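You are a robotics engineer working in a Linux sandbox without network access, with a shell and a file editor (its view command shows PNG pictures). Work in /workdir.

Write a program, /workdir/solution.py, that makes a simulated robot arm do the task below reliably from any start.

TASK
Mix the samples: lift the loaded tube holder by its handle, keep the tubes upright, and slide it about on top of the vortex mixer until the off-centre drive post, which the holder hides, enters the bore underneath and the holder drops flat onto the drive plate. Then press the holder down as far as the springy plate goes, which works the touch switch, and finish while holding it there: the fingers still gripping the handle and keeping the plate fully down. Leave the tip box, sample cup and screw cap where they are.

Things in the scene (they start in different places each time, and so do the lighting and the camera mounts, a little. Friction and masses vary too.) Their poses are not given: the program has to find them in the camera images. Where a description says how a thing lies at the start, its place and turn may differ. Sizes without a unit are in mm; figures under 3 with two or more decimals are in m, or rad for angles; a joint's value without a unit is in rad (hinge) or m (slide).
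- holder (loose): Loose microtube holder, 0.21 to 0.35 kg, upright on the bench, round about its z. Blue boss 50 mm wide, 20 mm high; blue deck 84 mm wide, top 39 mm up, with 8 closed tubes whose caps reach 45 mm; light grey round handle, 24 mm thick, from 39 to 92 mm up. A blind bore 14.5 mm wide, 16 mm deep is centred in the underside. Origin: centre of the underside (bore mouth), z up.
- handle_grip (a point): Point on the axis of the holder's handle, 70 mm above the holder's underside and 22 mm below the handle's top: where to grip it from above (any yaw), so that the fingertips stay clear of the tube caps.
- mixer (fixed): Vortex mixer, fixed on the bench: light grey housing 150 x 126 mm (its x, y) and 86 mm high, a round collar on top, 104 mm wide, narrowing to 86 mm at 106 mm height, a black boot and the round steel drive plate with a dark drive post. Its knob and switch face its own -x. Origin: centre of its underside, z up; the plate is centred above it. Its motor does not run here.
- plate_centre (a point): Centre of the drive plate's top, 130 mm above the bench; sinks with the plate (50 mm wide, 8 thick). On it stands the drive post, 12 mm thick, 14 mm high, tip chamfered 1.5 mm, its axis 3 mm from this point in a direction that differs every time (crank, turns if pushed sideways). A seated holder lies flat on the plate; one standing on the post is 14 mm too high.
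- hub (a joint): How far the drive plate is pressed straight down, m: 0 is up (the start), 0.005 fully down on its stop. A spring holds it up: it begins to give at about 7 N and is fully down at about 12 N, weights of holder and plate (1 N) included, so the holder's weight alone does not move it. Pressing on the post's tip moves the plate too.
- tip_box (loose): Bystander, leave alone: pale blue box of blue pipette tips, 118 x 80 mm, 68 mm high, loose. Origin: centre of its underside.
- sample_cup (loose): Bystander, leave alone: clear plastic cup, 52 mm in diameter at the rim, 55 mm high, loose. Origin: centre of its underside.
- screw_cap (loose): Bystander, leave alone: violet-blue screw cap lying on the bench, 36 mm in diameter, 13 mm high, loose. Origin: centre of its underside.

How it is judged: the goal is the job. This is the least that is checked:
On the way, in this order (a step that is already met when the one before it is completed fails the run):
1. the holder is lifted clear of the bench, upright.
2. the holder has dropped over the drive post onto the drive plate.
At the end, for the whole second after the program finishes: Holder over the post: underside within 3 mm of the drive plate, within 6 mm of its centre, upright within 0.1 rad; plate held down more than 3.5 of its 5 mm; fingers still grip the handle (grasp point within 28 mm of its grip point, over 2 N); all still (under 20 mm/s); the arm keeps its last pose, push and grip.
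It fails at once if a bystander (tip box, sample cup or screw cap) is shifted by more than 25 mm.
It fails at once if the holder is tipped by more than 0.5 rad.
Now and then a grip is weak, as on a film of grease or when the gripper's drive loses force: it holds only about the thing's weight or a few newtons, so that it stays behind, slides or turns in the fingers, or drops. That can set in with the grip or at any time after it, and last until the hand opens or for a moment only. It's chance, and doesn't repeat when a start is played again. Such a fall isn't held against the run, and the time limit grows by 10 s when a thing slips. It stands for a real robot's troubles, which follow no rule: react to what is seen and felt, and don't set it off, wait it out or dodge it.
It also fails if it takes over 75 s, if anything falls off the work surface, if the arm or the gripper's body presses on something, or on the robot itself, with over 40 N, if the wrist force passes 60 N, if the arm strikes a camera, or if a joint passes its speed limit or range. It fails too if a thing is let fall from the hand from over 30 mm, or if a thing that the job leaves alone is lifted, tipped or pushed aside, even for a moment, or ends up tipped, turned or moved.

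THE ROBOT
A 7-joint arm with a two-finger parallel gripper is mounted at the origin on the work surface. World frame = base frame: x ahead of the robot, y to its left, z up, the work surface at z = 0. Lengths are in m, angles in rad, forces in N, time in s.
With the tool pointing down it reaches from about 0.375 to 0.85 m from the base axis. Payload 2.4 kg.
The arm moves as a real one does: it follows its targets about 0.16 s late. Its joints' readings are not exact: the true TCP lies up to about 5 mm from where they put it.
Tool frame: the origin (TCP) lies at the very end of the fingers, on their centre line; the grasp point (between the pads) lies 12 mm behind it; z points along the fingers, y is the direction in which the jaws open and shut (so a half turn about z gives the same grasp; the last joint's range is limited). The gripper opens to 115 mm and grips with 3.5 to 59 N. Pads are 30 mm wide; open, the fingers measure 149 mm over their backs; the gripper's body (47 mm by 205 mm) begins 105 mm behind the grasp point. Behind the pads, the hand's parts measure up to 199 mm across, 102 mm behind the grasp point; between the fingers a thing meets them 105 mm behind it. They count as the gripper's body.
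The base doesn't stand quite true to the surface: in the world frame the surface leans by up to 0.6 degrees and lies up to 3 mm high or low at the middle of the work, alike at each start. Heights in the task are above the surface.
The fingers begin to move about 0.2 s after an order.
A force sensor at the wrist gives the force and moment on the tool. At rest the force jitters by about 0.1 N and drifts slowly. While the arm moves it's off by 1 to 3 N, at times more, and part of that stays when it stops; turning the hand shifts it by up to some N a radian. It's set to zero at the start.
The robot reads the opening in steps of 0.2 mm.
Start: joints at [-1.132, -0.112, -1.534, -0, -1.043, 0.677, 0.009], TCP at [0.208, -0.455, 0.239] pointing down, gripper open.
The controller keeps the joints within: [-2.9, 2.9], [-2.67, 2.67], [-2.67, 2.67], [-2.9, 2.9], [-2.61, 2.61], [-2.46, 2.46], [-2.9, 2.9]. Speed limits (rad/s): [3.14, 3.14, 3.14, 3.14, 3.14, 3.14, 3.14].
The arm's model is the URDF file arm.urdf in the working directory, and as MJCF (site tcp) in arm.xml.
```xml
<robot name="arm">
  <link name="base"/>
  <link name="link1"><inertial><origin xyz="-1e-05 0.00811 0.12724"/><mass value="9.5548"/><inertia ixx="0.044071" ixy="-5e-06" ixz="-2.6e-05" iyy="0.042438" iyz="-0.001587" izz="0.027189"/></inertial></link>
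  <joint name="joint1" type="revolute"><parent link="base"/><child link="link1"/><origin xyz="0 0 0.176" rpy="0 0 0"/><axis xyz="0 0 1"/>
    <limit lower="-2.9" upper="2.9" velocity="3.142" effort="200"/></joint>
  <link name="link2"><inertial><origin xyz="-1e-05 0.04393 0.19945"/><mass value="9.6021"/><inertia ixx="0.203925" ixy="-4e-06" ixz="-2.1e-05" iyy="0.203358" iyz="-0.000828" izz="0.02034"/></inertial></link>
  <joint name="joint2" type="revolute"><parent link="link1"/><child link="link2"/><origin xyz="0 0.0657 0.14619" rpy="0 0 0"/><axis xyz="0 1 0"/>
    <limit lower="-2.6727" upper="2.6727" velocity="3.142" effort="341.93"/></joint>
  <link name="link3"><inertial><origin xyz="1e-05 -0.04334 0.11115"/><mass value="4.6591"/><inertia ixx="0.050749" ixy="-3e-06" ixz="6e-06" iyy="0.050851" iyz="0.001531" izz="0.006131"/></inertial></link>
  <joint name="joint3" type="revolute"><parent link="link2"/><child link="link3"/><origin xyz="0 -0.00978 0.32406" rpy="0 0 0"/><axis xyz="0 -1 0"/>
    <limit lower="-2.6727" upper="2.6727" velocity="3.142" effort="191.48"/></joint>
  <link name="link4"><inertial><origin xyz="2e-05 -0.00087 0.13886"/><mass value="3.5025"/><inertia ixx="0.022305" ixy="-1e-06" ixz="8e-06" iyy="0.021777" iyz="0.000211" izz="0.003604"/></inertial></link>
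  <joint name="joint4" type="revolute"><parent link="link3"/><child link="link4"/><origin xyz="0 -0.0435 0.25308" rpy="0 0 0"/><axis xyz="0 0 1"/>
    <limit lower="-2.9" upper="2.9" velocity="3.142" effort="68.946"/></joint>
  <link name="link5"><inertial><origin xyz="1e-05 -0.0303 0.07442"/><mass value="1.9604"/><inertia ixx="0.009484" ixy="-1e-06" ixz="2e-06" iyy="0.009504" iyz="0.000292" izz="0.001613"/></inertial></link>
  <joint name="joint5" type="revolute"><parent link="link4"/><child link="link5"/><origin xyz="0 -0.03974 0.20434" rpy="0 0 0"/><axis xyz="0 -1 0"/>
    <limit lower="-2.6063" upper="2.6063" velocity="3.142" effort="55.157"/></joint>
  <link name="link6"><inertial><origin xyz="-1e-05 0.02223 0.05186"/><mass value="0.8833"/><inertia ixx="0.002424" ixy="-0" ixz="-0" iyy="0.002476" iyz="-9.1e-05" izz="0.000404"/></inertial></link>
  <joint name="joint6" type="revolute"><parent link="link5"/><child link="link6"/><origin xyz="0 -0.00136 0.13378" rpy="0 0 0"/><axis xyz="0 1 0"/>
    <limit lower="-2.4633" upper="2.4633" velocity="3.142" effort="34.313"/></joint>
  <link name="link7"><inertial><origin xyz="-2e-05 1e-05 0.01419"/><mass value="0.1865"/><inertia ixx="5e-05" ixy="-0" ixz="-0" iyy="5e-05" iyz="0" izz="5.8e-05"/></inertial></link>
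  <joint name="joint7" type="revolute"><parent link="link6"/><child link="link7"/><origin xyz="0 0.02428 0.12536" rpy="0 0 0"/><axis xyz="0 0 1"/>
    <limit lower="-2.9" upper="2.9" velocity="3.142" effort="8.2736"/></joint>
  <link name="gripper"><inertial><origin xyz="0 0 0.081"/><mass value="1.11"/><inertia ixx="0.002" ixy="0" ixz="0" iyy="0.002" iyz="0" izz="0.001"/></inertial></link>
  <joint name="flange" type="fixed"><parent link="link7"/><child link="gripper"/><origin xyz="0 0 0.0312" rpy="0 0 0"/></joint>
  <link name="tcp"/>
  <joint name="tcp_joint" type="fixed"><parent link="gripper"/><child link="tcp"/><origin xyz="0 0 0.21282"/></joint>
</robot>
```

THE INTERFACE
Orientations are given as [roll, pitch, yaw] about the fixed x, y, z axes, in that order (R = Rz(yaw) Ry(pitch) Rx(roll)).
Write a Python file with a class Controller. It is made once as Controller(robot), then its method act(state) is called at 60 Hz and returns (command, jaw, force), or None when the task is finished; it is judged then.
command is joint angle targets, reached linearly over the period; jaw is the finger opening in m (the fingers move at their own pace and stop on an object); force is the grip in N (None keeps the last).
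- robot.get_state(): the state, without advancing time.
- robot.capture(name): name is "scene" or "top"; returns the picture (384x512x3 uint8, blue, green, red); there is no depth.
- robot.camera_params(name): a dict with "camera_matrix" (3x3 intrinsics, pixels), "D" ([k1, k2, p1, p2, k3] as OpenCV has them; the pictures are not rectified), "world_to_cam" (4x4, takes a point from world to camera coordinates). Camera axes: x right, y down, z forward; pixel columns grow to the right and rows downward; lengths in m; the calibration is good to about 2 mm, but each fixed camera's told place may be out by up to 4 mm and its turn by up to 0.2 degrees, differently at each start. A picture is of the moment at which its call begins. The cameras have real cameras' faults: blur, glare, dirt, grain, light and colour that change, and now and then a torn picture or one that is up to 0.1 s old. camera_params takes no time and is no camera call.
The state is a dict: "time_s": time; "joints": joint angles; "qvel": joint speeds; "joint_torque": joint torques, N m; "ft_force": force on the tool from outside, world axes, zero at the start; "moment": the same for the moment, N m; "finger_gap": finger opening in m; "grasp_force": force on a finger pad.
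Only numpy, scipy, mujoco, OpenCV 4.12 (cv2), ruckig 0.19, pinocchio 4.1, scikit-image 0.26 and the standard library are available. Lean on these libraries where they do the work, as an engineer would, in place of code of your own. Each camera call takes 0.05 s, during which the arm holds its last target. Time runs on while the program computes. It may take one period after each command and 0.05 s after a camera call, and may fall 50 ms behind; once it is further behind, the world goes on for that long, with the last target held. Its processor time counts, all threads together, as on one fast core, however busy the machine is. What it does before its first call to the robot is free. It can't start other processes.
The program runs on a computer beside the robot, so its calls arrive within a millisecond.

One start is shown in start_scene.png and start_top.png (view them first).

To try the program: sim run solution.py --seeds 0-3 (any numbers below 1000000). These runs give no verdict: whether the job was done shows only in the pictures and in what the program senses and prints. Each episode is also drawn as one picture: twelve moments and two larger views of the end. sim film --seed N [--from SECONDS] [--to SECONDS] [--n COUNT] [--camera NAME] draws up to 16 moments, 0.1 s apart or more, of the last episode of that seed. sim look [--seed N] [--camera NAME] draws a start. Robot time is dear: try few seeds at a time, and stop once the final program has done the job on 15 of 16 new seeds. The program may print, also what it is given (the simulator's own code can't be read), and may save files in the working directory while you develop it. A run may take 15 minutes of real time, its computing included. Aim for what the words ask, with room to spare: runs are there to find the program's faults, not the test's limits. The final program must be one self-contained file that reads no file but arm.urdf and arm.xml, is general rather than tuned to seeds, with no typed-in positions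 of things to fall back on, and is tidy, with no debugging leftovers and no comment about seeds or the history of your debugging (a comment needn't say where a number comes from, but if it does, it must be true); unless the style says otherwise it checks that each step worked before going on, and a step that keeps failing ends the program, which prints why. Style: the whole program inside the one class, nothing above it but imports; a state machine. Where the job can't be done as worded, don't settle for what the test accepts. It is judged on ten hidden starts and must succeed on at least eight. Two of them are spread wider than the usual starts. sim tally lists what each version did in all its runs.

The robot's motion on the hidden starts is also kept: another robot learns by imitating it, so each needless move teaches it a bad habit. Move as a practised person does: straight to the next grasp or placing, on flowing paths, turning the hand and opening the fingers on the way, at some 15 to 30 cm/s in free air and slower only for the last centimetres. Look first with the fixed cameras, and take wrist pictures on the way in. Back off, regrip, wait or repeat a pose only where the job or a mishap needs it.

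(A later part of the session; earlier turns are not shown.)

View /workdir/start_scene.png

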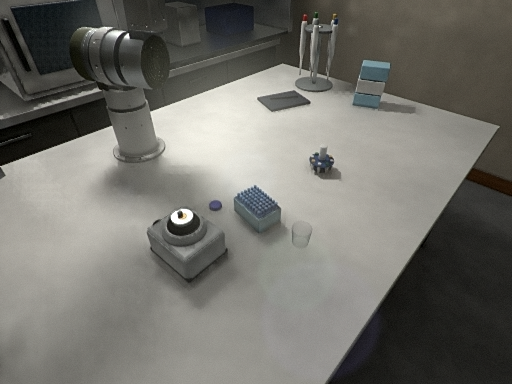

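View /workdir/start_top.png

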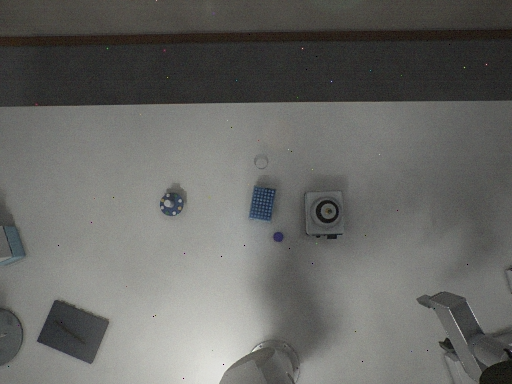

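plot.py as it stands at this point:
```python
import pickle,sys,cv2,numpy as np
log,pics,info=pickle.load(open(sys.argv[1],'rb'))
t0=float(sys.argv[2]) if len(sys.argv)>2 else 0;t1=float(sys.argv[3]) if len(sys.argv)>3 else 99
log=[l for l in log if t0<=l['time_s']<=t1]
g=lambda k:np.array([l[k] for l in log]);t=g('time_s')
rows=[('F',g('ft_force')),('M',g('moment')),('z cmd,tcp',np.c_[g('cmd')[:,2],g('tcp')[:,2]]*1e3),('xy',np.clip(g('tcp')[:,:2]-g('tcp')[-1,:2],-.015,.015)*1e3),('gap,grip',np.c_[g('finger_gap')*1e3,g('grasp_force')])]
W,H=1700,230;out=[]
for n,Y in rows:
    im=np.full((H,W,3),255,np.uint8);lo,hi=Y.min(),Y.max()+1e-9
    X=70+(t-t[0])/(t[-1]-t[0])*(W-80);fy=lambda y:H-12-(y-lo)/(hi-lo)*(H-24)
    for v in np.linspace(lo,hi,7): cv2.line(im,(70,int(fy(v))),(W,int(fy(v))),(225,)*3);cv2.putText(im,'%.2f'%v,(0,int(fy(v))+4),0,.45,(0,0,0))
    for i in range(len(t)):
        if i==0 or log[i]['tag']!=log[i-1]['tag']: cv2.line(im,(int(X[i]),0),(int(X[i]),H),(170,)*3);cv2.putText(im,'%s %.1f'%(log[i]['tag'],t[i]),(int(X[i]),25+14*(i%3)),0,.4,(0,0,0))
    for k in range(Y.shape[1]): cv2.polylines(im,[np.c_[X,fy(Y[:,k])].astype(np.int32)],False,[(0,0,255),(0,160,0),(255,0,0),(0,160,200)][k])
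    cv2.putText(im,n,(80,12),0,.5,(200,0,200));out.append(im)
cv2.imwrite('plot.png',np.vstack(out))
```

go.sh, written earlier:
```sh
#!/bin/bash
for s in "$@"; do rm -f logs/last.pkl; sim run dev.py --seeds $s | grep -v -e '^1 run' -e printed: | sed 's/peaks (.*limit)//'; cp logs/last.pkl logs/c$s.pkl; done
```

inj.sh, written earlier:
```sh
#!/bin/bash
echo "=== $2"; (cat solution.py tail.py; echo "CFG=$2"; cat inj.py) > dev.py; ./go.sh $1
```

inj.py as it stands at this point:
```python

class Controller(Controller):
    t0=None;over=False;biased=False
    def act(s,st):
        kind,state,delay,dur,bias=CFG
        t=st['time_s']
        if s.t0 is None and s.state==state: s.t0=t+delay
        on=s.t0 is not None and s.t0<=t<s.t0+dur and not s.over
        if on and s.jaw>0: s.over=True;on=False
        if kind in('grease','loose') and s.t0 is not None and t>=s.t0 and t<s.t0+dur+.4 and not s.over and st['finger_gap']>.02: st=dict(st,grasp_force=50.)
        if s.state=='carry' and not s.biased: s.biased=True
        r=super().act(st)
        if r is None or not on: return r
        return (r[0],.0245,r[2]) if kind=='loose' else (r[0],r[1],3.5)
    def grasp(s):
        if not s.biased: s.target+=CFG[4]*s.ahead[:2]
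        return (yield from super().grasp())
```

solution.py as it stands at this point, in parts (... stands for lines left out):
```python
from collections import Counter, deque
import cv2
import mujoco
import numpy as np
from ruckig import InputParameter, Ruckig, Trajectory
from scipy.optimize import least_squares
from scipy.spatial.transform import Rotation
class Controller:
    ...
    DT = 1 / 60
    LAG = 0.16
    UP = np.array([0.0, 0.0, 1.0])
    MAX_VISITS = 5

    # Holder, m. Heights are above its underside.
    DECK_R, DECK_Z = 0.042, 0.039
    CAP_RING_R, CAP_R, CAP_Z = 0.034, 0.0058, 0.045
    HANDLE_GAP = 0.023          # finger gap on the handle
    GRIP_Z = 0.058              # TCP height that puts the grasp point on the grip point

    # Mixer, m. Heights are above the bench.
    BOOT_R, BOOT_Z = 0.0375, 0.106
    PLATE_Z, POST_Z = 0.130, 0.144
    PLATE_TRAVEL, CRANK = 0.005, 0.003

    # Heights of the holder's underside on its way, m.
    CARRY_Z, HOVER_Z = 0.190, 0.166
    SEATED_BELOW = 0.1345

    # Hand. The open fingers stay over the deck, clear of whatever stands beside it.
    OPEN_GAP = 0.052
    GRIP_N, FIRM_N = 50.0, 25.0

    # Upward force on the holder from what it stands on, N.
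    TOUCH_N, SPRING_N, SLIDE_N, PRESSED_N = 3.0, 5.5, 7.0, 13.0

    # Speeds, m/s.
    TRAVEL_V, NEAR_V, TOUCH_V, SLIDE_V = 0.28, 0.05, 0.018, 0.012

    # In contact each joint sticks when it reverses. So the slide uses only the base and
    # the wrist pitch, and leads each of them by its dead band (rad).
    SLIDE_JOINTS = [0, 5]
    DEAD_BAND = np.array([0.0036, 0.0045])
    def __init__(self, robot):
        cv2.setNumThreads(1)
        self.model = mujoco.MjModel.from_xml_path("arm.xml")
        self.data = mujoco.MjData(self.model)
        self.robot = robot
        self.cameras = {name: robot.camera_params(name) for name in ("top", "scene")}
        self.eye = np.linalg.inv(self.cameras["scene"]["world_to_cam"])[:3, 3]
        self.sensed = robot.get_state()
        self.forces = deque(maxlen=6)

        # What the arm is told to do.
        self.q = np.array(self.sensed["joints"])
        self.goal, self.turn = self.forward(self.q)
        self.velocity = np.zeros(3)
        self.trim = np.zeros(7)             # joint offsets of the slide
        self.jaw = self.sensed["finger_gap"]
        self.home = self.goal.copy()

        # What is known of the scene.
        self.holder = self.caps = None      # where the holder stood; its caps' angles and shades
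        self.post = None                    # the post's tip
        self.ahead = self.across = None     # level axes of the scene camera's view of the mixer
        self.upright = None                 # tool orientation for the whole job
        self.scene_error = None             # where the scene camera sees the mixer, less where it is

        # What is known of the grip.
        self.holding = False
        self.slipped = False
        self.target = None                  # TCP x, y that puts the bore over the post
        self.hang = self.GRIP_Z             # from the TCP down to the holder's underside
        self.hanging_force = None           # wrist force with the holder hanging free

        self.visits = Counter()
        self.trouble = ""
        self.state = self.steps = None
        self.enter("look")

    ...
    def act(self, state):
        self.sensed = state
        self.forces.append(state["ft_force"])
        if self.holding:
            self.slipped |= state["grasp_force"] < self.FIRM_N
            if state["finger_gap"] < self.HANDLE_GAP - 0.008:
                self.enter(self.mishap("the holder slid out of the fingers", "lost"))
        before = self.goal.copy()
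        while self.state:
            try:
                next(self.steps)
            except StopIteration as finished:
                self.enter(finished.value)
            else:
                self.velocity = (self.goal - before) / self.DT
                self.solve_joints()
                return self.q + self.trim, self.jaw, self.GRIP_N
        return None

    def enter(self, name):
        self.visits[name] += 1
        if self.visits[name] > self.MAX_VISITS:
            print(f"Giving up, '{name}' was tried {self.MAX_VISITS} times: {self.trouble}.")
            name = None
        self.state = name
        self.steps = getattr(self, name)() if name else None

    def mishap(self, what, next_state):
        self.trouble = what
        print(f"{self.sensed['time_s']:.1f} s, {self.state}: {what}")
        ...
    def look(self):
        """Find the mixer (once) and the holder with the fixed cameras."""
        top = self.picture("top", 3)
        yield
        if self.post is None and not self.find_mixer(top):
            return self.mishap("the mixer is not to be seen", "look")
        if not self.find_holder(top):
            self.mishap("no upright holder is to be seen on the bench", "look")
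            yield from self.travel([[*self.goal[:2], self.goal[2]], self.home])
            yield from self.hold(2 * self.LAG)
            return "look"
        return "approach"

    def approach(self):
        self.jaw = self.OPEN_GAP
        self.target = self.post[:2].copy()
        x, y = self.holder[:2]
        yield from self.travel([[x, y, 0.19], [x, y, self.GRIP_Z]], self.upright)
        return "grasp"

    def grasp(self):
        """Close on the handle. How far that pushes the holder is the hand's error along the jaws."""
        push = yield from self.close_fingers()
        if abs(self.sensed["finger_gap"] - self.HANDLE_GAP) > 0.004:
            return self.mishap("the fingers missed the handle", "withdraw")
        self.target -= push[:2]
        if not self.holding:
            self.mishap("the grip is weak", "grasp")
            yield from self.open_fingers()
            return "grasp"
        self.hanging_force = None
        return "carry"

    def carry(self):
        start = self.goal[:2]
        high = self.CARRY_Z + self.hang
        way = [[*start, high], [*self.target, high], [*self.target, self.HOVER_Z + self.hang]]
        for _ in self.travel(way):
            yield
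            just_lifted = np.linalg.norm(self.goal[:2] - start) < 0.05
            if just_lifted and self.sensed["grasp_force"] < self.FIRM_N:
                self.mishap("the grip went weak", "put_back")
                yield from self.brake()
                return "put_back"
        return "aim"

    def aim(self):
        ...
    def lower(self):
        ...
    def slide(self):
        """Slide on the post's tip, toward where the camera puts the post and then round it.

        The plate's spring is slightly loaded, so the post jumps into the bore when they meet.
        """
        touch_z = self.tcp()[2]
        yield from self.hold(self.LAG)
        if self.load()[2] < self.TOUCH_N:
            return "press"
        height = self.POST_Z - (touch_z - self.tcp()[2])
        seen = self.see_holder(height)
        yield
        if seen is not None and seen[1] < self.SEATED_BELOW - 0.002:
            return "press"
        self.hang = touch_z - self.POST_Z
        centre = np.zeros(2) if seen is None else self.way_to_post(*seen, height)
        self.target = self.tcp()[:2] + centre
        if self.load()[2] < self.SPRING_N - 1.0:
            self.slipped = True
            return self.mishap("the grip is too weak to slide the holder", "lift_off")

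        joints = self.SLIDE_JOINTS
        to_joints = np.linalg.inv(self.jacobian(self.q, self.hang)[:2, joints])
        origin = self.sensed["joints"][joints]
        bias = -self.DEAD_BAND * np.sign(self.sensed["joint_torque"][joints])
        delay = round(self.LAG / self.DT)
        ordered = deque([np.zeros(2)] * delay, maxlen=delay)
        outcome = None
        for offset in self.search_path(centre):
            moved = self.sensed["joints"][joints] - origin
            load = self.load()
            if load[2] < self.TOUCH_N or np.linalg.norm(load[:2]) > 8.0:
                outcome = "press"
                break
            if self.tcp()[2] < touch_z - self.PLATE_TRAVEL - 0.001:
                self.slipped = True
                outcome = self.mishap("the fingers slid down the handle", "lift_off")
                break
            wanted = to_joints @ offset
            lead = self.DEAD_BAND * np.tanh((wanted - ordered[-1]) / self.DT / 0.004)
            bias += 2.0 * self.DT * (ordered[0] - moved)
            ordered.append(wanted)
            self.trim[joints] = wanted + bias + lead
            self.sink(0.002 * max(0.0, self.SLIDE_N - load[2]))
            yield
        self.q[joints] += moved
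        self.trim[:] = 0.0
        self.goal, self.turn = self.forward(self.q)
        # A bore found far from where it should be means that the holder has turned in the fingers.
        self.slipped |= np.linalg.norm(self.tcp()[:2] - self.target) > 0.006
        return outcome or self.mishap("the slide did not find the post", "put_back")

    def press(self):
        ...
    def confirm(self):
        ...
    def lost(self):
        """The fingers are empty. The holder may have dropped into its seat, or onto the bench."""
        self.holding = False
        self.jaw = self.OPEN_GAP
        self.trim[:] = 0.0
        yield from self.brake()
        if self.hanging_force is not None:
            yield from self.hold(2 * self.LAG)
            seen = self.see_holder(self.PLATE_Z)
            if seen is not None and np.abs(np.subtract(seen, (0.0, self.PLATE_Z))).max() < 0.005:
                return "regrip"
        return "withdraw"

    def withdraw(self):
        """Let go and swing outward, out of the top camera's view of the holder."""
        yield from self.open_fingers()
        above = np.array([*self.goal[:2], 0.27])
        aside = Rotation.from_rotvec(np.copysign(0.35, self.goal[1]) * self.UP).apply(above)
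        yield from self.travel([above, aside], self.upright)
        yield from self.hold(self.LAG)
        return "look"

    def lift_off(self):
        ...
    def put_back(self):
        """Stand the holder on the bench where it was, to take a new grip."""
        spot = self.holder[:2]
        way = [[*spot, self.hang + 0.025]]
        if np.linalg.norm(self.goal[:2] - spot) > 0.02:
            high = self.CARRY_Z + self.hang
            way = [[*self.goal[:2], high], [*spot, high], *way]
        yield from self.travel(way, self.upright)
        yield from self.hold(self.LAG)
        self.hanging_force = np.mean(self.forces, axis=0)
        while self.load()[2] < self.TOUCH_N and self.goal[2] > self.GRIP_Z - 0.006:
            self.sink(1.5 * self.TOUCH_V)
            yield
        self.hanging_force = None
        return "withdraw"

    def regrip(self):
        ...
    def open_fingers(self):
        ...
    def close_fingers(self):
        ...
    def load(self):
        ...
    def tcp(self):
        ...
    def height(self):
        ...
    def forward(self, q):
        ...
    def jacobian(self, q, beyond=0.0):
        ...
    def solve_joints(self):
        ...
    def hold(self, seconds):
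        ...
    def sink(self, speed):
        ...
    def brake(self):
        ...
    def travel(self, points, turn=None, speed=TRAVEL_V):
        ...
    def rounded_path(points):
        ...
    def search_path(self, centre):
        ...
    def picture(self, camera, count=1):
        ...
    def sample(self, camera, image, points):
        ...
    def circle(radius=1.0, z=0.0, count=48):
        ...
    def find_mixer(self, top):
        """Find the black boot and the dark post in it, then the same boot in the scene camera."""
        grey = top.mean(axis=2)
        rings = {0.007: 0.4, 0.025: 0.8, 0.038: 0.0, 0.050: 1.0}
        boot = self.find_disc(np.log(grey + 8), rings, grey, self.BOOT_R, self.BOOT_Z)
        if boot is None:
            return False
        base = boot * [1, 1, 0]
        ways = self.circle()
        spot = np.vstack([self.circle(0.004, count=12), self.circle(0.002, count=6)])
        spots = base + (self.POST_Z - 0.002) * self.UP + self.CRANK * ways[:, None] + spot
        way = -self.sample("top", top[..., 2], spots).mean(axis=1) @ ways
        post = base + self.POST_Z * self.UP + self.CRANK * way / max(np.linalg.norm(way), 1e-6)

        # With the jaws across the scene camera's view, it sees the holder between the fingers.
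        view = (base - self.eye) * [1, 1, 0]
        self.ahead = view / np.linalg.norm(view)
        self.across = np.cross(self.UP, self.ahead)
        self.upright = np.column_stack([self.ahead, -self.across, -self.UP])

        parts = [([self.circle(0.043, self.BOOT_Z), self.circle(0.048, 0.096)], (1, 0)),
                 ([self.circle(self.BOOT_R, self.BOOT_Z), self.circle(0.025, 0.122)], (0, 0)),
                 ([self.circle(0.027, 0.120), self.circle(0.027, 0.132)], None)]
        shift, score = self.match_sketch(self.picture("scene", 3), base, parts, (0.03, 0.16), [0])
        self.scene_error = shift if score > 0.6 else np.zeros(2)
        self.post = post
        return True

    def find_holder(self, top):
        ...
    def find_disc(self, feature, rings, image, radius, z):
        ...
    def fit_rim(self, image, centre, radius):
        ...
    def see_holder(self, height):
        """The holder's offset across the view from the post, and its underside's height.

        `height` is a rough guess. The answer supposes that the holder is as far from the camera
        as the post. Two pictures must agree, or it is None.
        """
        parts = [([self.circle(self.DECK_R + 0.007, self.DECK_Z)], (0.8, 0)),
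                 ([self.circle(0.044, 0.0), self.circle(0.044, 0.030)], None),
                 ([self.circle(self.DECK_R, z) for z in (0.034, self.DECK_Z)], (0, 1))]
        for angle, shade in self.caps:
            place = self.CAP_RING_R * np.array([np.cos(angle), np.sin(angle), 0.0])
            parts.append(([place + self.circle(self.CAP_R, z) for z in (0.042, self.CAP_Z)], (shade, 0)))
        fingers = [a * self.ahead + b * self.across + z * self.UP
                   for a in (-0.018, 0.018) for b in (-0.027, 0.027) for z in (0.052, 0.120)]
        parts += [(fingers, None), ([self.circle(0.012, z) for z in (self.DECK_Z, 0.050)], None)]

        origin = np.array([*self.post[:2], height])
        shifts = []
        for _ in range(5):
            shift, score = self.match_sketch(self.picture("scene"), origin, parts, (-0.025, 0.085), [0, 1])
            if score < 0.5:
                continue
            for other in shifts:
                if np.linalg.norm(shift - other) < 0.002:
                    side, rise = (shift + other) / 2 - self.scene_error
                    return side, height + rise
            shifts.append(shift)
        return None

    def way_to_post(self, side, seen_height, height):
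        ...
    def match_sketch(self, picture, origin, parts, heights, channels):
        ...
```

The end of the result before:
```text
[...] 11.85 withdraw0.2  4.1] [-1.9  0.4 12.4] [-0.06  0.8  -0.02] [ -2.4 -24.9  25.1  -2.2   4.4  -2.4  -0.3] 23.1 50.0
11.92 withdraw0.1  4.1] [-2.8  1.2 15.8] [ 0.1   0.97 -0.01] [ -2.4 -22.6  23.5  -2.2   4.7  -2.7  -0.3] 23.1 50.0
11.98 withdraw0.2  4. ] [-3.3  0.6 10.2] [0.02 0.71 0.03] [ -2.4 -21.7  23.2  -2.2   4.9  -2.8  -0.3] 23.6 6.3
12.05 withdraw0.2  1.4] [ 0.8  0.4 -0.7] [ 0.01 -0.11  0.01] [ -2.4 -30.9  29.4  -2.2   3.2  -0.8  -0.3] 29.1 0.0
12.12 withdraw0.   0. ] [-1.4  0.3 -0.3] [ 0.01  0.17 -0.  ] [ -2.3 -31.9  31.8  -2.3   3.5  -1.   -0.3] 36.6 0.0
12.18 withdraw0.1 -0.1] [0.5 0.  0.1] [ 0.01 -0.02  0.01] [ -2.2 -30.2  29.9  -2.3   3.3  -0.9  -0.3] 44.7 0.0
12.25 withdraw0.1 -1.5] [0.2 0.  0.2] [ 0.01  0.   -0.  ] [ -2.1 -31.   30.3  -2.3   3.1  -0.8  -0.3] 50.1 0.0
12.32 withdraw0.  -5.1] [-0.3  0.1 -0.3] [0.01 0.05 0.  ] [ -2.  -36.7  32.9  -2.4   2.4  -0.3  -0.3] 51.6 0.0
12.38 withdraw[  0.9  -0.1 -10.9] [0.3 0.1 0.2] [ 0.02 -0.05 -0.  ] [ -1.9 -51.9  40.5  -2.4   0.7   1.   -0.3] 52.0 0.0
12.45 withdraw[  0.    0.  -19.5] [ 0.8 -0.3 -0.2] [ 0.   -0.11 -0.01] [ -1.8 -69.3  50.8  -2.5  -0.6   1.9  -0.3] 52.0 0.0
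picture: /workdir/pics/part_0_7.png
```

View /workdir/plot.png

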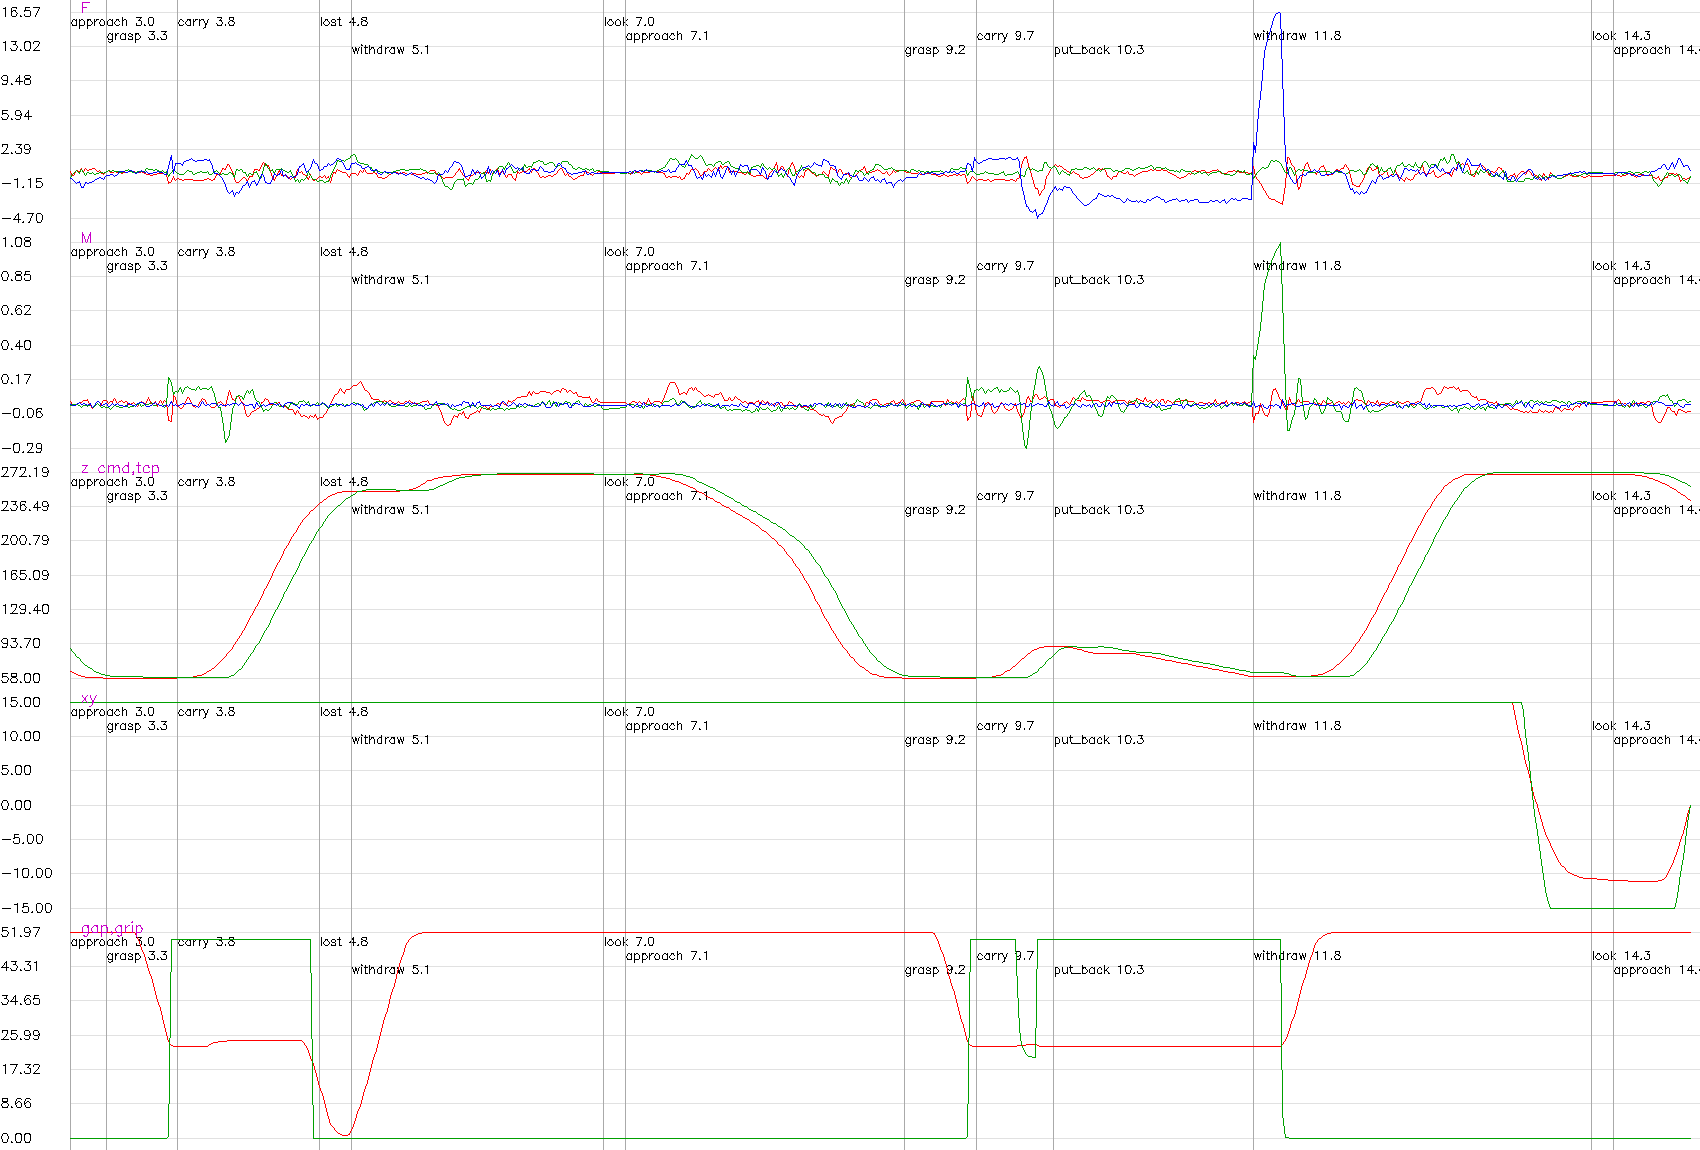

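```bash
cd /workdir; python3 - <<'E'
s=open('solution.py').read()
def R(a,b):
    global s
    assert s.count(a)==1,a
    s=s.replace(a,b)
R("50.0, 25.0","50.0, 38.0")
R("""            yield from self.travel([[*self.goal[:2], self.goal[2]], self.home])
            yield from self.hold(2 * self.LAG)
            return "look"
        return "approach"
""","""            yield from self.travel([self.home])
            yield from self.hold(self.LAG)
            return "look"
        self.target = self.post[:2].copy()
        return "approach"
""")
R("""        self.target = self.post[:2].copy()
        x, y = self.holder[:2]
        yield from self.travel([[x, y, 0.19], [x, y, self.GRIP_Z]], self.upright)
""","""        x, y = self.holder[:2]
        yield from self.travel([[x, y, min(0.19, self.goal[2])], [x, y, self.GRIP_Z]], self.upright)
""")
R("""        for _ in self.travel(way):
            yield
            just_lifted = np.linalg.norm(self.goal[:2] - start) < 0.05
            if just_lifted and self.sensed["grasp_force"] < self.FIRM_N:
                self.mishap("the grip went weak", "put_back")
""","""        weak_for = 0.0
        for _ in self.travel(way):
            yield
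            weak_for = weak_for + self.DT if self.sensed["grasp_force"] < self.FIRM_N else 0.0
            if weak_for > 0.25 and np.linalg.norm(self.goal[:2] - start) < 0.04:
                self.mishap("the grip stays weak", "put_back")
""")
R('''        """The fingers are empty. The holder may have dropped into its seat, or onto the bench."""
        self.holding = False
        self.jaw = self.OPEN_GAP
        self.trim[:] = 0.0
        yield from self.brake()
''','''        """The fingers are empty: the holder stayed behind, fell into its seat or fell elsewhere."""
        self.holding = False
        self.jaw = self.OPEN_GAP
        stayed_behind = self.tcp()[2] < self.HANDLE_Z + 0.04
        yield from self.brake()
        if stayed_behind:
            yield from self.open_fingers()
            return "approach"
''')
R("""    HANDLE_GAP = 0.023 ""","""    HANDLE_Z = 0.092
    HANDLE_GAP = 0.023 """)
R("""        if np.linalg.norm(self.goal[:2] - spot) > 0.02:
""","""        from_afar = np.linalg.norm(self.goal[:2] - spot) > 0.1
        if from_afar:
""")
R("""        way = [[*spot, self.hang + 0.025]]
""","""        way = [[*spot, self.goal[2]], [*spot, self.hang + 0.025]]
""")
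R("[*spot, high], *way]","[*spot, high], way[-1]]")
R("""        self.hanging_force = None
        return "withdraw"
""","""        yield from self.open_fingers()
        return "withdraw" if from_afar else "approach"
""")
R("""        self.q[joints] += moved
        self.trim[:] = 0.0
        self.goal, self.turn = self.forward(self.q)
""","""        self.trim[joints] = moved
""")
R("""    def enter(self, name):
        self.visits""","""    def enter(self, name):
        if self.trim.any():
            self.q += self.trim
            self.trim[:] = 0.0
            self.goal, self.turn = self.forward(self.q)
        self.visits""")
R("        if self.hanging_force is not None:\n            yield from self.hold(2","        if np.linalg.norm(self.goal[:2] - self.target) < 0.02 and self.hanging_force is not None:\n            yield from self.hold(2")
R("        self.hanging_force = None\n        return \"carry\"","        return \"carry\"")
R("""        before = self.goal.copy()
        while self.state:
            try:""","""        while self.state:
            before = self.goal.copy()
            try:""")
open('solution.py','w').write(s)
E
sed -i "s/(r\[0\],.0245,r\[2\]) if kind=='loose'/(r[0],GAP,r[2]) if kind=='loose'/" inj.py; sed -i 's/echo "CFG=$2"/echo "CFG=$2;GAP=${3:-.0245}"/' inj.sh
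./inj.sh 12 "('loose','carry',0,.38,0)"; ./inj.sh 14 "('loose','carry',1.0,.4,0)"; ./inj.sh 13 "('loose','carry',1.0,.11,0)";  ./inj.sh 15 "('loose','lower',0.3,99,-.003)" .02392
```

```text
=== ('loose','carry',0,.38,0)
seed 12: ran (12.95 s)
  : {'wrist_N': 19.92, 'joint_speed': 0.17}
    4.5 s, carry: the holder slid out of the fingers
       see aim t=9.2 [  2.7 166.5] [0.75, 0.75] kin 168.3 
       see confirm t=11.5 [ -0.5 124.1] [0.73, 0.73] kin 126.2 [-2.8 -3.1 22.5]
    Done: the holder is seated and held down with 23 N.
        look@0.0 approach@0.2 grasp@3.3 carry@3.8 lost@4.5 approach@5.1 grasp@6.3 carry@6.8 aim@9.0 lower@9.3 press@10.9 confirm@11.3 None@11.7
seed 12 drawn, picture: /workdir/pics/film_38_12.png
=== ('loose','carry',1.0,.4,0)
seed 14: ran (11.67 s)
  : {'wrist_N': 5.14, 'joint_speed': 0.17}
    4.8 s, carry: the holder slid out of the fingers
    7.1 s, look: no upright holder is to be seen on the bench
    9.5 s, look: no upright holder is to be seen on the bench
    9.9 s, look: no upright holder is to be seen on the bench
    10.2 s, look: no upright holder is to be seen on the bench
    Giving up, 'look' was tried 5 times: no upright holder is to be seen on the bench.
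        look@0.0 approach@0.2 grasp@2.5 carry@3.0 lost@4.8 withdraw@5.0 look@6.9 None@10.4
seed 14 drawn, picture: /workdir/pics/film_39_14.png
=== ('loose','carry',1.0,.11,0)
seed 13: ran (17.87 s)
  : {'wrist_N': 19.57, 'joint_speed': 0.18}
    5.3 s, carry: the holder slid out of the fingers
       see aim t=13.9 [  0.4 165. ] [0.71, 0.71] kin 167.4 
       see confirm t=16.4 [ -0.7 124.8] [0.7, 0.7] kin 127.0 [ 0.4 -3.3 22.3]
    Done: the holder is seated and held down with 22 N.
        look@0.0 approach@0.2 grasp@3.3 carry@3.8 lost@5.3 withdraw@5.5 look@7.4 approach@7.6 grasp@10.3 carry@10.9 aim@13.8 lower@14.1 slide@15.0 press@15.2 confirm@16.2 None@16.6
seed 13 drawn, picture: /workdir/pics/film_40_13.png
=== ('loose','lower',0.3,99,-.003)
seed 15: ran (24.77 s)
  : {'wrist_N': 5.17, 'joint_speed': 0.17}
       see aim t=7.2 [ -1.6 163.1] [0.81, 0.81] kin 168.2 
       see slide t=8.3 [  0.3 135.7] [0.79, 0.79] kin 147.5 [ 0.2 -0.1  5. ]
    9.8 s, slide: the fingers slid down the handle
       see aim t=10.6 [  0.3 140.2] [0.78, 0.78] kin 157.3 [-0.2  0.5  0.9]
       see slide t=11.1 [  0.7 141. ] [0.76, 0.77] kin 153.9 [ 0.2 -0.1  3.8]
    11.2 s, slide: the grip is too weak to slide the holder
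    18.2 s, look: no upright holder is to be seen on the bench
    22.6 s, look: no upright holder is to be seen on the bench
    23.0 s, look: no upright holder is to be seen on the bench
    23.3 s, look: no upright holder is to be seen on the bench
    Giving up, 'look' was tried 5 times: no upright holder is to be seen on the bench.
        look@0.0 approach@0.2 grasp@4.1 carry@4.6 aim@7.0 lower@7.3 slide@8.1 lift_off@9.8 aim@10.4 lower@10.7 slide@10.9 put_back@11.2 withdraw@15.8 look@18.0 None@23.5
seed 15 drawn, picture: /workdir/pics/film_41_15.png
```

View /workdir/pics/film_39_14.png

View /workdir/pics/film_41_15.png

```bash
cd /workdir; python3 plot.py logs/c15.pkl 7 16; sim film --seed 14 --from 4.2 --to 5.7 --n 16
```

View /workdir/plot.png

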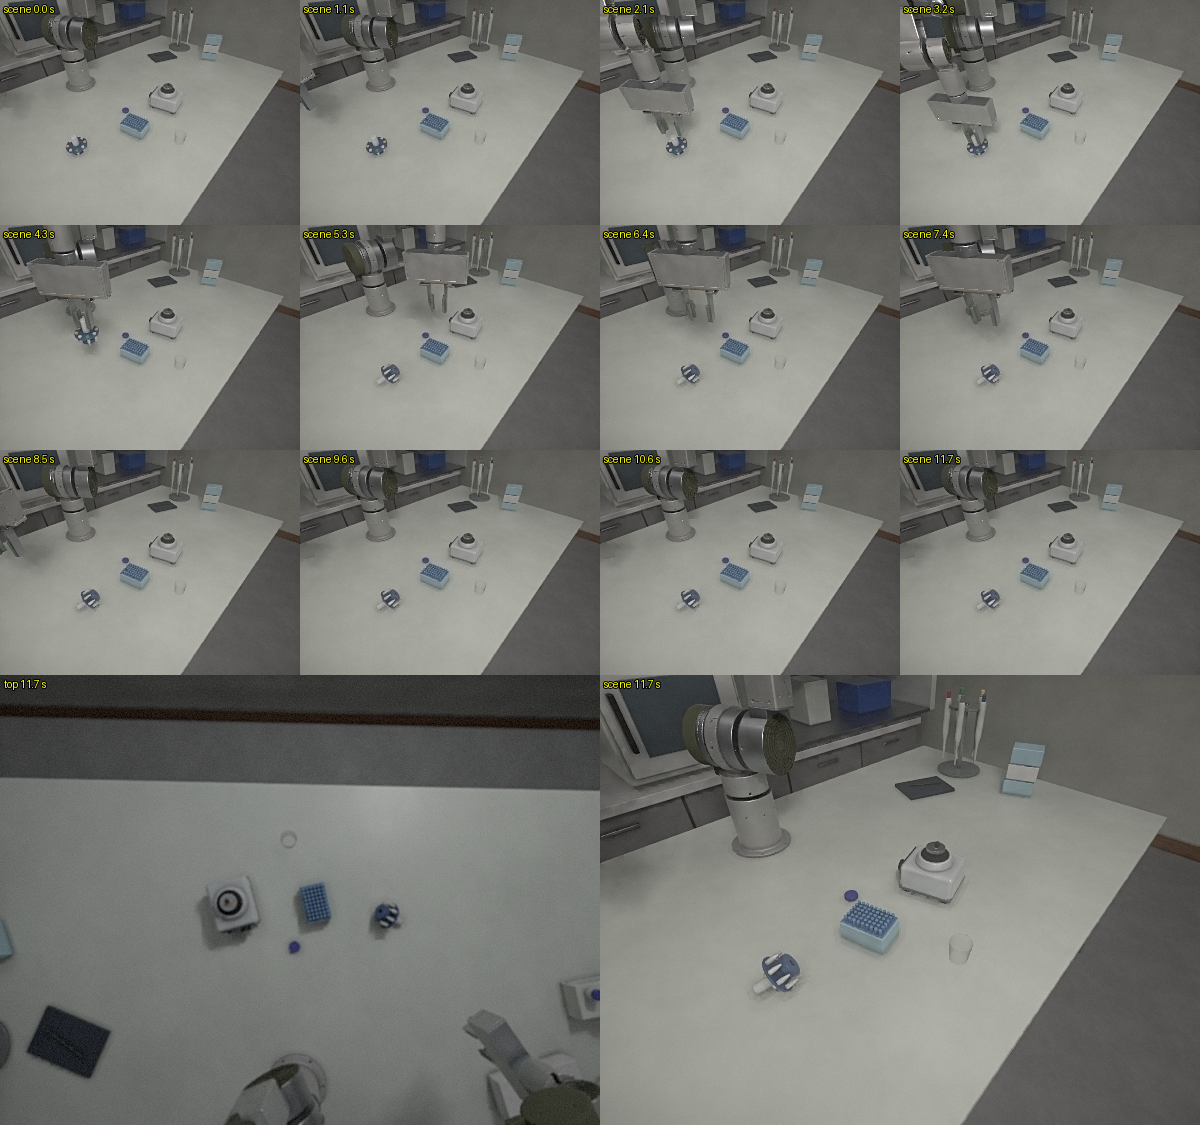

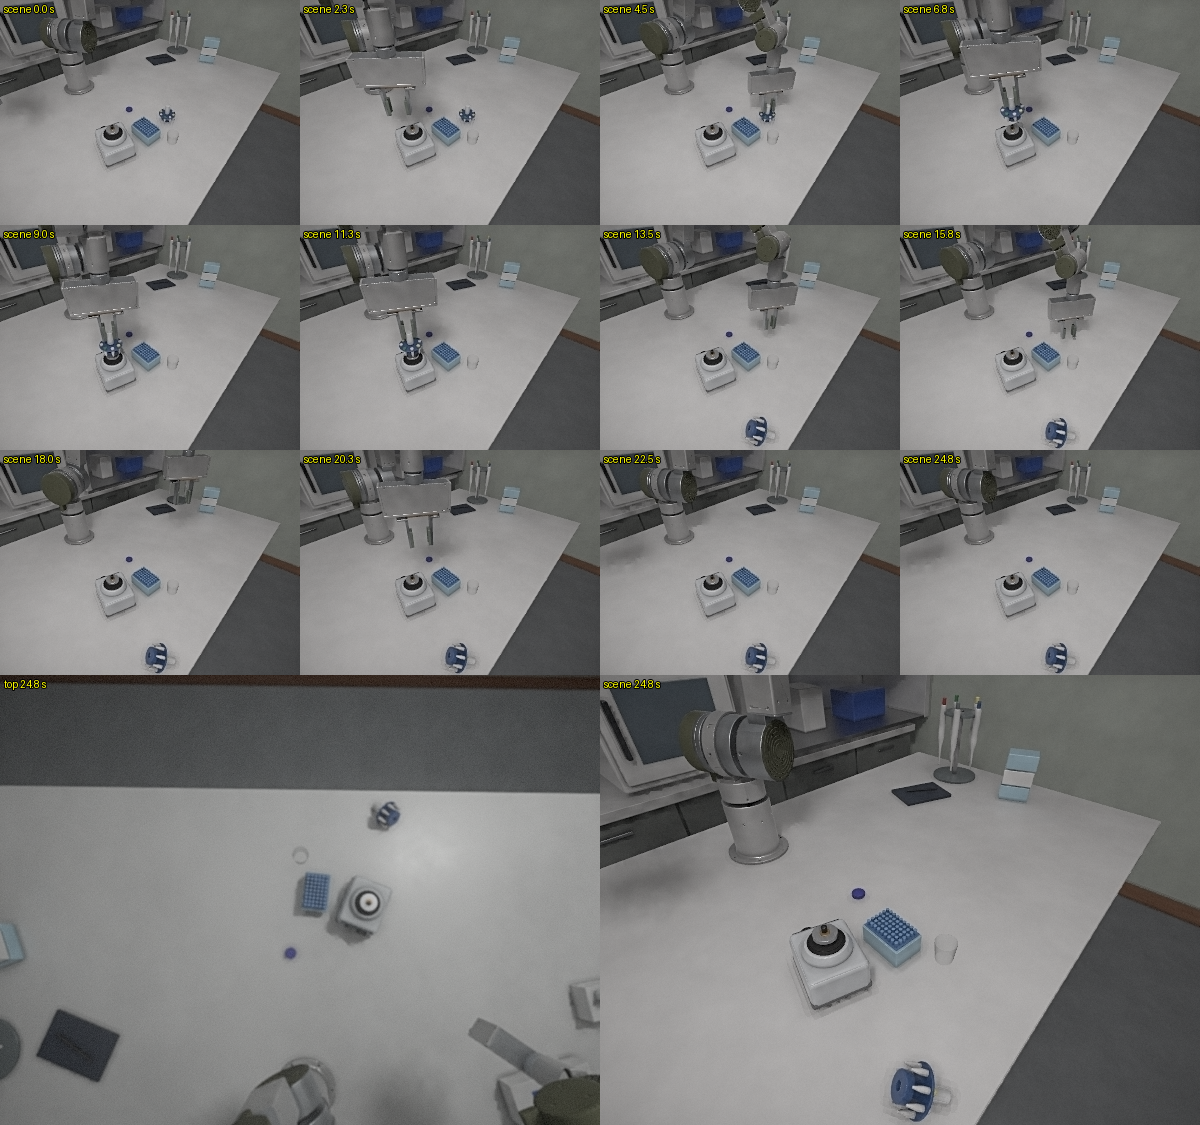

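```text
picture: /workdir/pics/part_1_14.png
```

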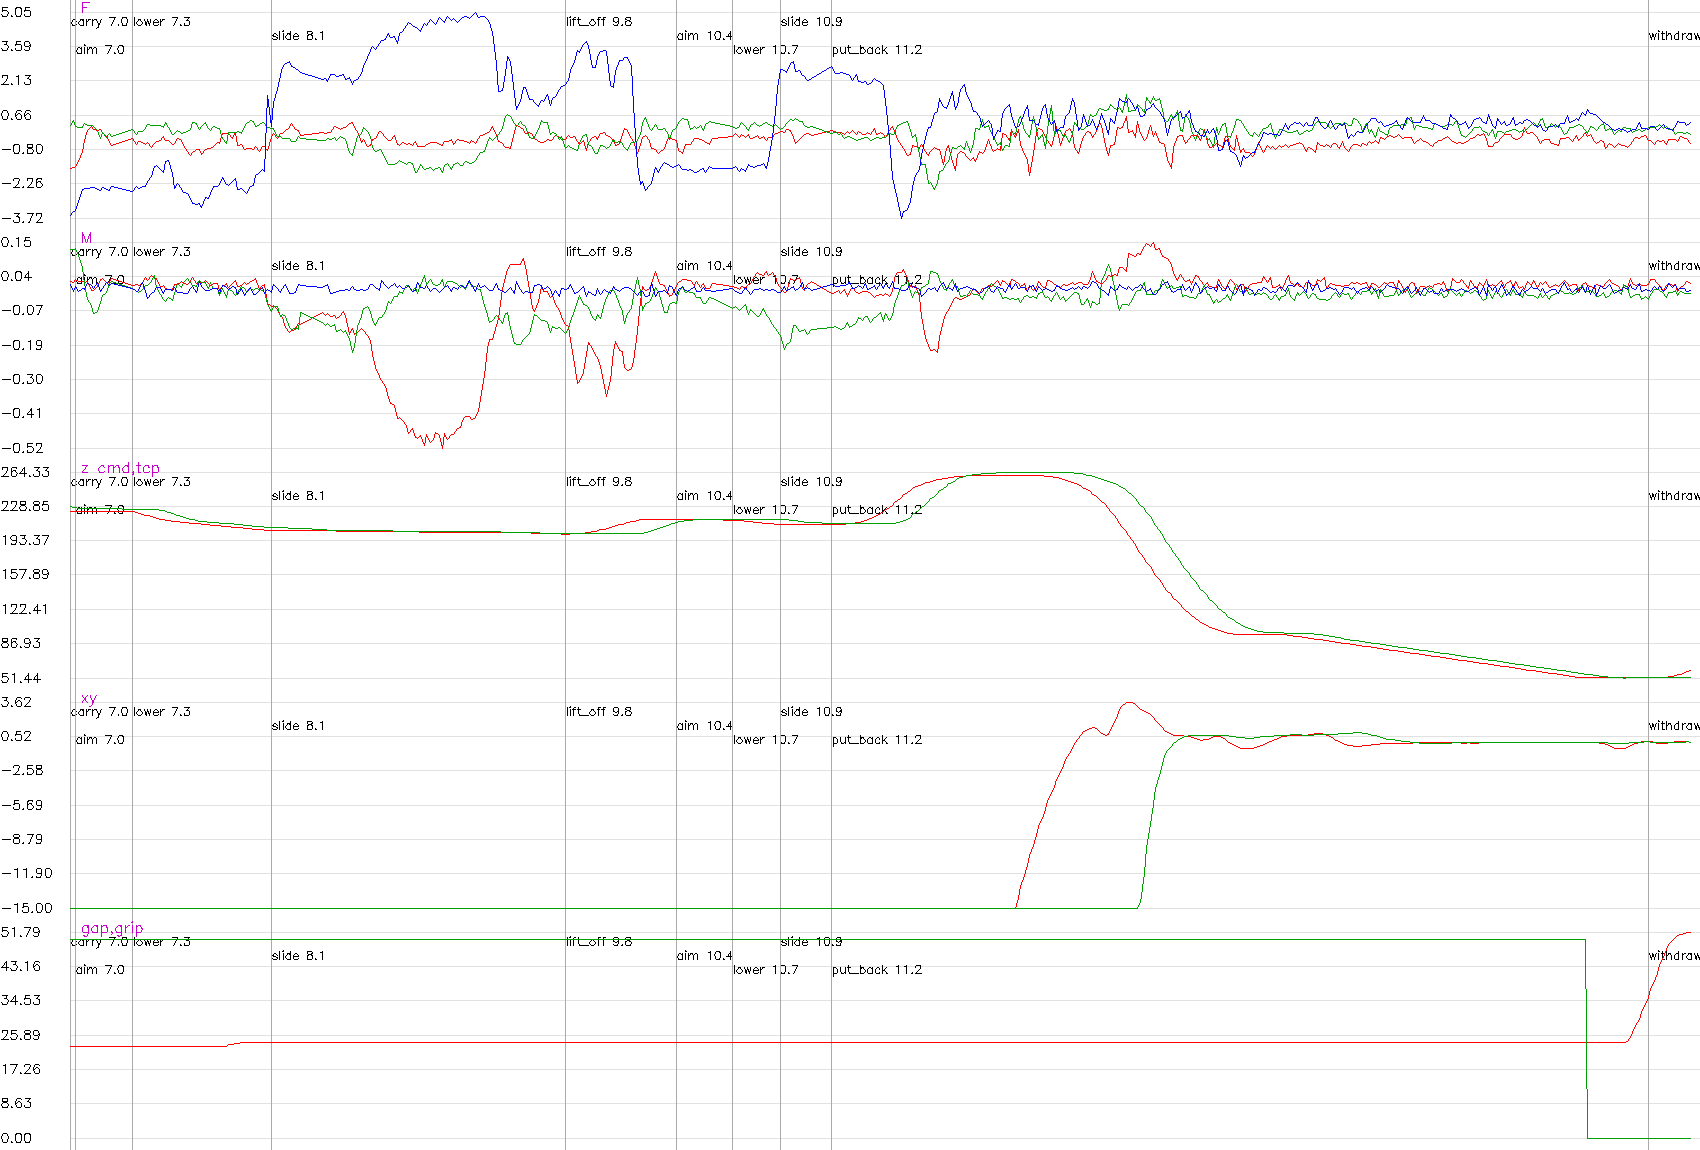

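```bash
cd /workdir; python3 - <<'E'
s=open('solution.py').read()
def R(a,b):
    global s
    assert s.count(a)==1,a
    s=s.replace(a,b)
R("""        if self.load()[2] < self.SPRING_N - 1.0:
            self.slipped = True
            return self.mishap("the grip is too weak to slide the holder", "lift_off")
""","")
R("TOUCH_N, SPRING_N, SLIDE_N, PRESSED_N = 3.0, 5.5, 7.0, 13.0","TOUCH_N, SLIDE_N, PRESSED_N = 3.0, 7.0, 13.0")
R("""                self.slipped = True
                outcome = self.mishap("the fingers slid down the handle", "lift_off")
""","""                # A weak grip may not lift the holder again, so the work goes on from here.
                self.slipped = True
                outcome = self.mishap("the fingers slid down the handle", "slide")
""")
R("CARRY_Z, HOVER_Z = 0.190, 0.166","LIFT_Z, CARRY_Z, HOVER_Z = 0.150, 0.192, 0.166")
R("""        high = self.CARRY_Z + self.hang
        way = [[*start, high], [*self.target, high], [*self.target, self.HOVER_Z + self.hang]]
""","""        way = [[*start, self.LIFT_Z + self.hang],
               [*self.target, self.CARRY_Z + self.hang],
               [*self.target, self.HOVER_Z + self.hang]]
""")
R("score > 0.6 else np.zeros(2)","score > 0.6 else None")
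R('''or it is None.
        """
''','''or it is None.
        """
        if self.scene_error is None:
            return None
''')
open('solution.py','w').write(s)
E
./inj.sh 15 "('loose','lower',0.3,99,-.003)" .02392; ./inj.sh 3 "('loose','slide',0.0,99,.004)" .02392;  ./inj.sh 9 "('loose','lower',0.3,.3,0)" .026
(sed 's/score > 0.6 else None/score > 2 else None/' solution.py; cat tail.py; echo "CFG=('weak','none',0,0,-.004);GAP=0"; cat inj.py) > dev.py; ./go.sh 11
```

```text
=== ('loose','lower',0.3,99,-.003)
seed 15: ran (35.22 s)
  : {'wrist_N': 20.67, 'joint_speed': 0.17}
       see aim t=7.1 [ -1.5 163.1] [0.81, 0.8] kin 168.0 
       see slide t=8.2 [  0.2 135.7] [0.79, 0.78] kin 147.5 [ 0.2 -0.4  4.9]
    9.6 s, slide: the fingers slid down the handle
       see slide t=9.8 [  1.1 138.5] [0.75, 0.76] kin 142.4 [-0.2 -0.2  4.2]
    11.6 s, slide: the fingers slid down the handle
       see slide t=11.8 [  1.3 146.9] [0.58, 0.59] kin 136.3 [-0.3  0.7  4.9]
    12.5 s, press: the hand sinks further than the plate can
       see confirm t=12.8 [ -0.2 137.8] [0.68, 0.67] kin 126.6 [-0.6 -1.1  9.7]
    12.9 s, confirm: the holder is not down on the plate
       see aim t=13.7 [ -1.  149.1] [0.66, 0.68] kin 136.5 [-0.5 -0.3 -1.1]
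       see slide t=14.8 [ -1.5 139.3] [0.67, 0.69] kin 129.3 [-0.4  1.5  8.4]
       see confirm t=20.3 [  1.4 132.6] [0.63, 0.64] kin 112.2 [-0.1 -1.5 21. ]
    20.4 s, confirm: the holder is not down on the plate
       see aim t=31.1 [ -1.6 166.2] [0.8, 0.8] kin 168.0 [-0.3  0.  -0.1]
       see confirm t=33.8 [1.000e-01 1.221e+02] [0.79, 0.79] kin 124.0 [-7.1  3.7 21.8]
    Done: the holder is seated and held down with 22 N.
        look@0.0 approach@0.2 grasp@4.1 carry@4.6 aim@6.9 lower@7.2 slide@8.0 press@11.9 confirm@12.5 lift_off@12.9 aim@13.5 lower@13.8 slide@14.6 press@19.0 confirm@20.1 put_back@20.4 withdraw@23.8 look@26.0 approach@26.2 grasp@28.1 carry@28.7 aim@30.9 lower@31.2 slide@32.4 press@32.5 confirm@33.5 None@33.9
seed 15 drawn, picture: /workdir/pics/film_42_15.png
=== ('loose','slide',0.0,99,.004)
seed 3: ran (17.6 s)
  : {'wrist_N': 22.05, 'joint_speed': 0.18}
    3.8 s, carry: the grip stays weak
    4.0 s, put_back: the holder slid out of the fingers
       see aim t=8.5 [ -2.6 168.4] [0.68, 0.67] kin 168.4 
       see slide t=9.6 [ -0.7 145.2] [0.69, 0.68] kin 144.1 [-1.3 -0.2  7.5]
    10.9 s, slide: the fingers slid down the handle
       see slide t=11.1 [  3.2 144.9] [0.65, 0.67] kin 138.9 [-0.1  1.7  7.1]
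    12.7 s, slide: the fingers slid down the handle
       see slide t=12.9 [  0.5 142.8] [0.64, 0.66] kin 133.2 [-0.5 -0.1  3.3]
    13.6 s, press: the hand sinks further than the plate can
       see confirm t=13.9 [ -0.7 128.1] [0.68, 0.68] kin 122.7 [0.  0.1 5.4]
    14.0 s, confirm: the handle has moved in the fingers
       see confirm t=16.2 [ -1.2 123.3] [0.7, 0.7] kin 124.7 [-3.1 -1.3 24.2]
    Done: the holder is seated and held down with 24 N.
        look@0.0 approach@0.2 grasp@2.9 carry@3.4 put_back@4.0 lost@4.0 approach@4.6 grasp@5.3 carry@5.9 aim@8.3 lower@8.7 slide@9.4 press@13.0 confirm@13.6 regrip@14.0 press@15.3 confirm@15.9 None@16.3
seed 3 drawn, picture: /workdir/pics/film_43_3.png
=== ('loose','lower',0.3,.3,0)
seed 9: ran (12.47 s)
  : {'wrist_N': 18.57, 'joint_speed': 0.15}
       see aim t=6.8 [  0.9 165.5] [0.73, 0.73] kin 168.1 
       see slide t=7.7 [ -1.1 130. ] [0.74, 0.73] kin 149.6 [-0.3  0.1  3.4]
       see confirm t=8.6 [ -1.1 125. ] [0.74, 0.74] kin 143.7 [-3.  -1.  21.5]
    8.7 s, confirm: the handle has moved in the fingers
       see confirm t=11.1 [ -1.2 124.7] [0.73, 0.73] kin 125.2 [-3.1 -0.9 21.5]
    Done: the holder is seated and held down with 22 N.
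        look@0.0 approach@0.2 grasp@3.4 carry@4.0 aim@6.7 lower@7.0 slide@7.5 press@7.8 confirm@8.3 regrip@8.7 press@10.3 confirm@10.8 None@11.2
seed 9 drawn, picture: /workdir/pics/film_44_9.png
seed 11: ran (20.45 s)
  : {'wrist_N': 21.05, 'joint_speed': 0.18}
       see aim t=8.5 None [] kin 167.4 
       see slide t=9.7 None [] kin 140.7 [-0.5  0.6  7. ]
       see confirm t=17.0 None [] kin 123.1 [-4.4  3.1 22.9]
    17.0 s, confirm: the handle has moved in the fingers
       see confirm t=19.1 None [] kin 124.8 [-2.2  1.8 22.9]
    Done: the holder is seated and held down with 23 N.
        look@0.0 approach@0.2 grasp@4.6 carry@5.2 aim@8.3 lower@8.5 slide@9.5 press@15.6 confirm@16.7 regrip@17.0 press@18.3 confirm@18.9 None@19.1
seed 11 drawn, picture: /workdir/pics/film_45_11.png
```

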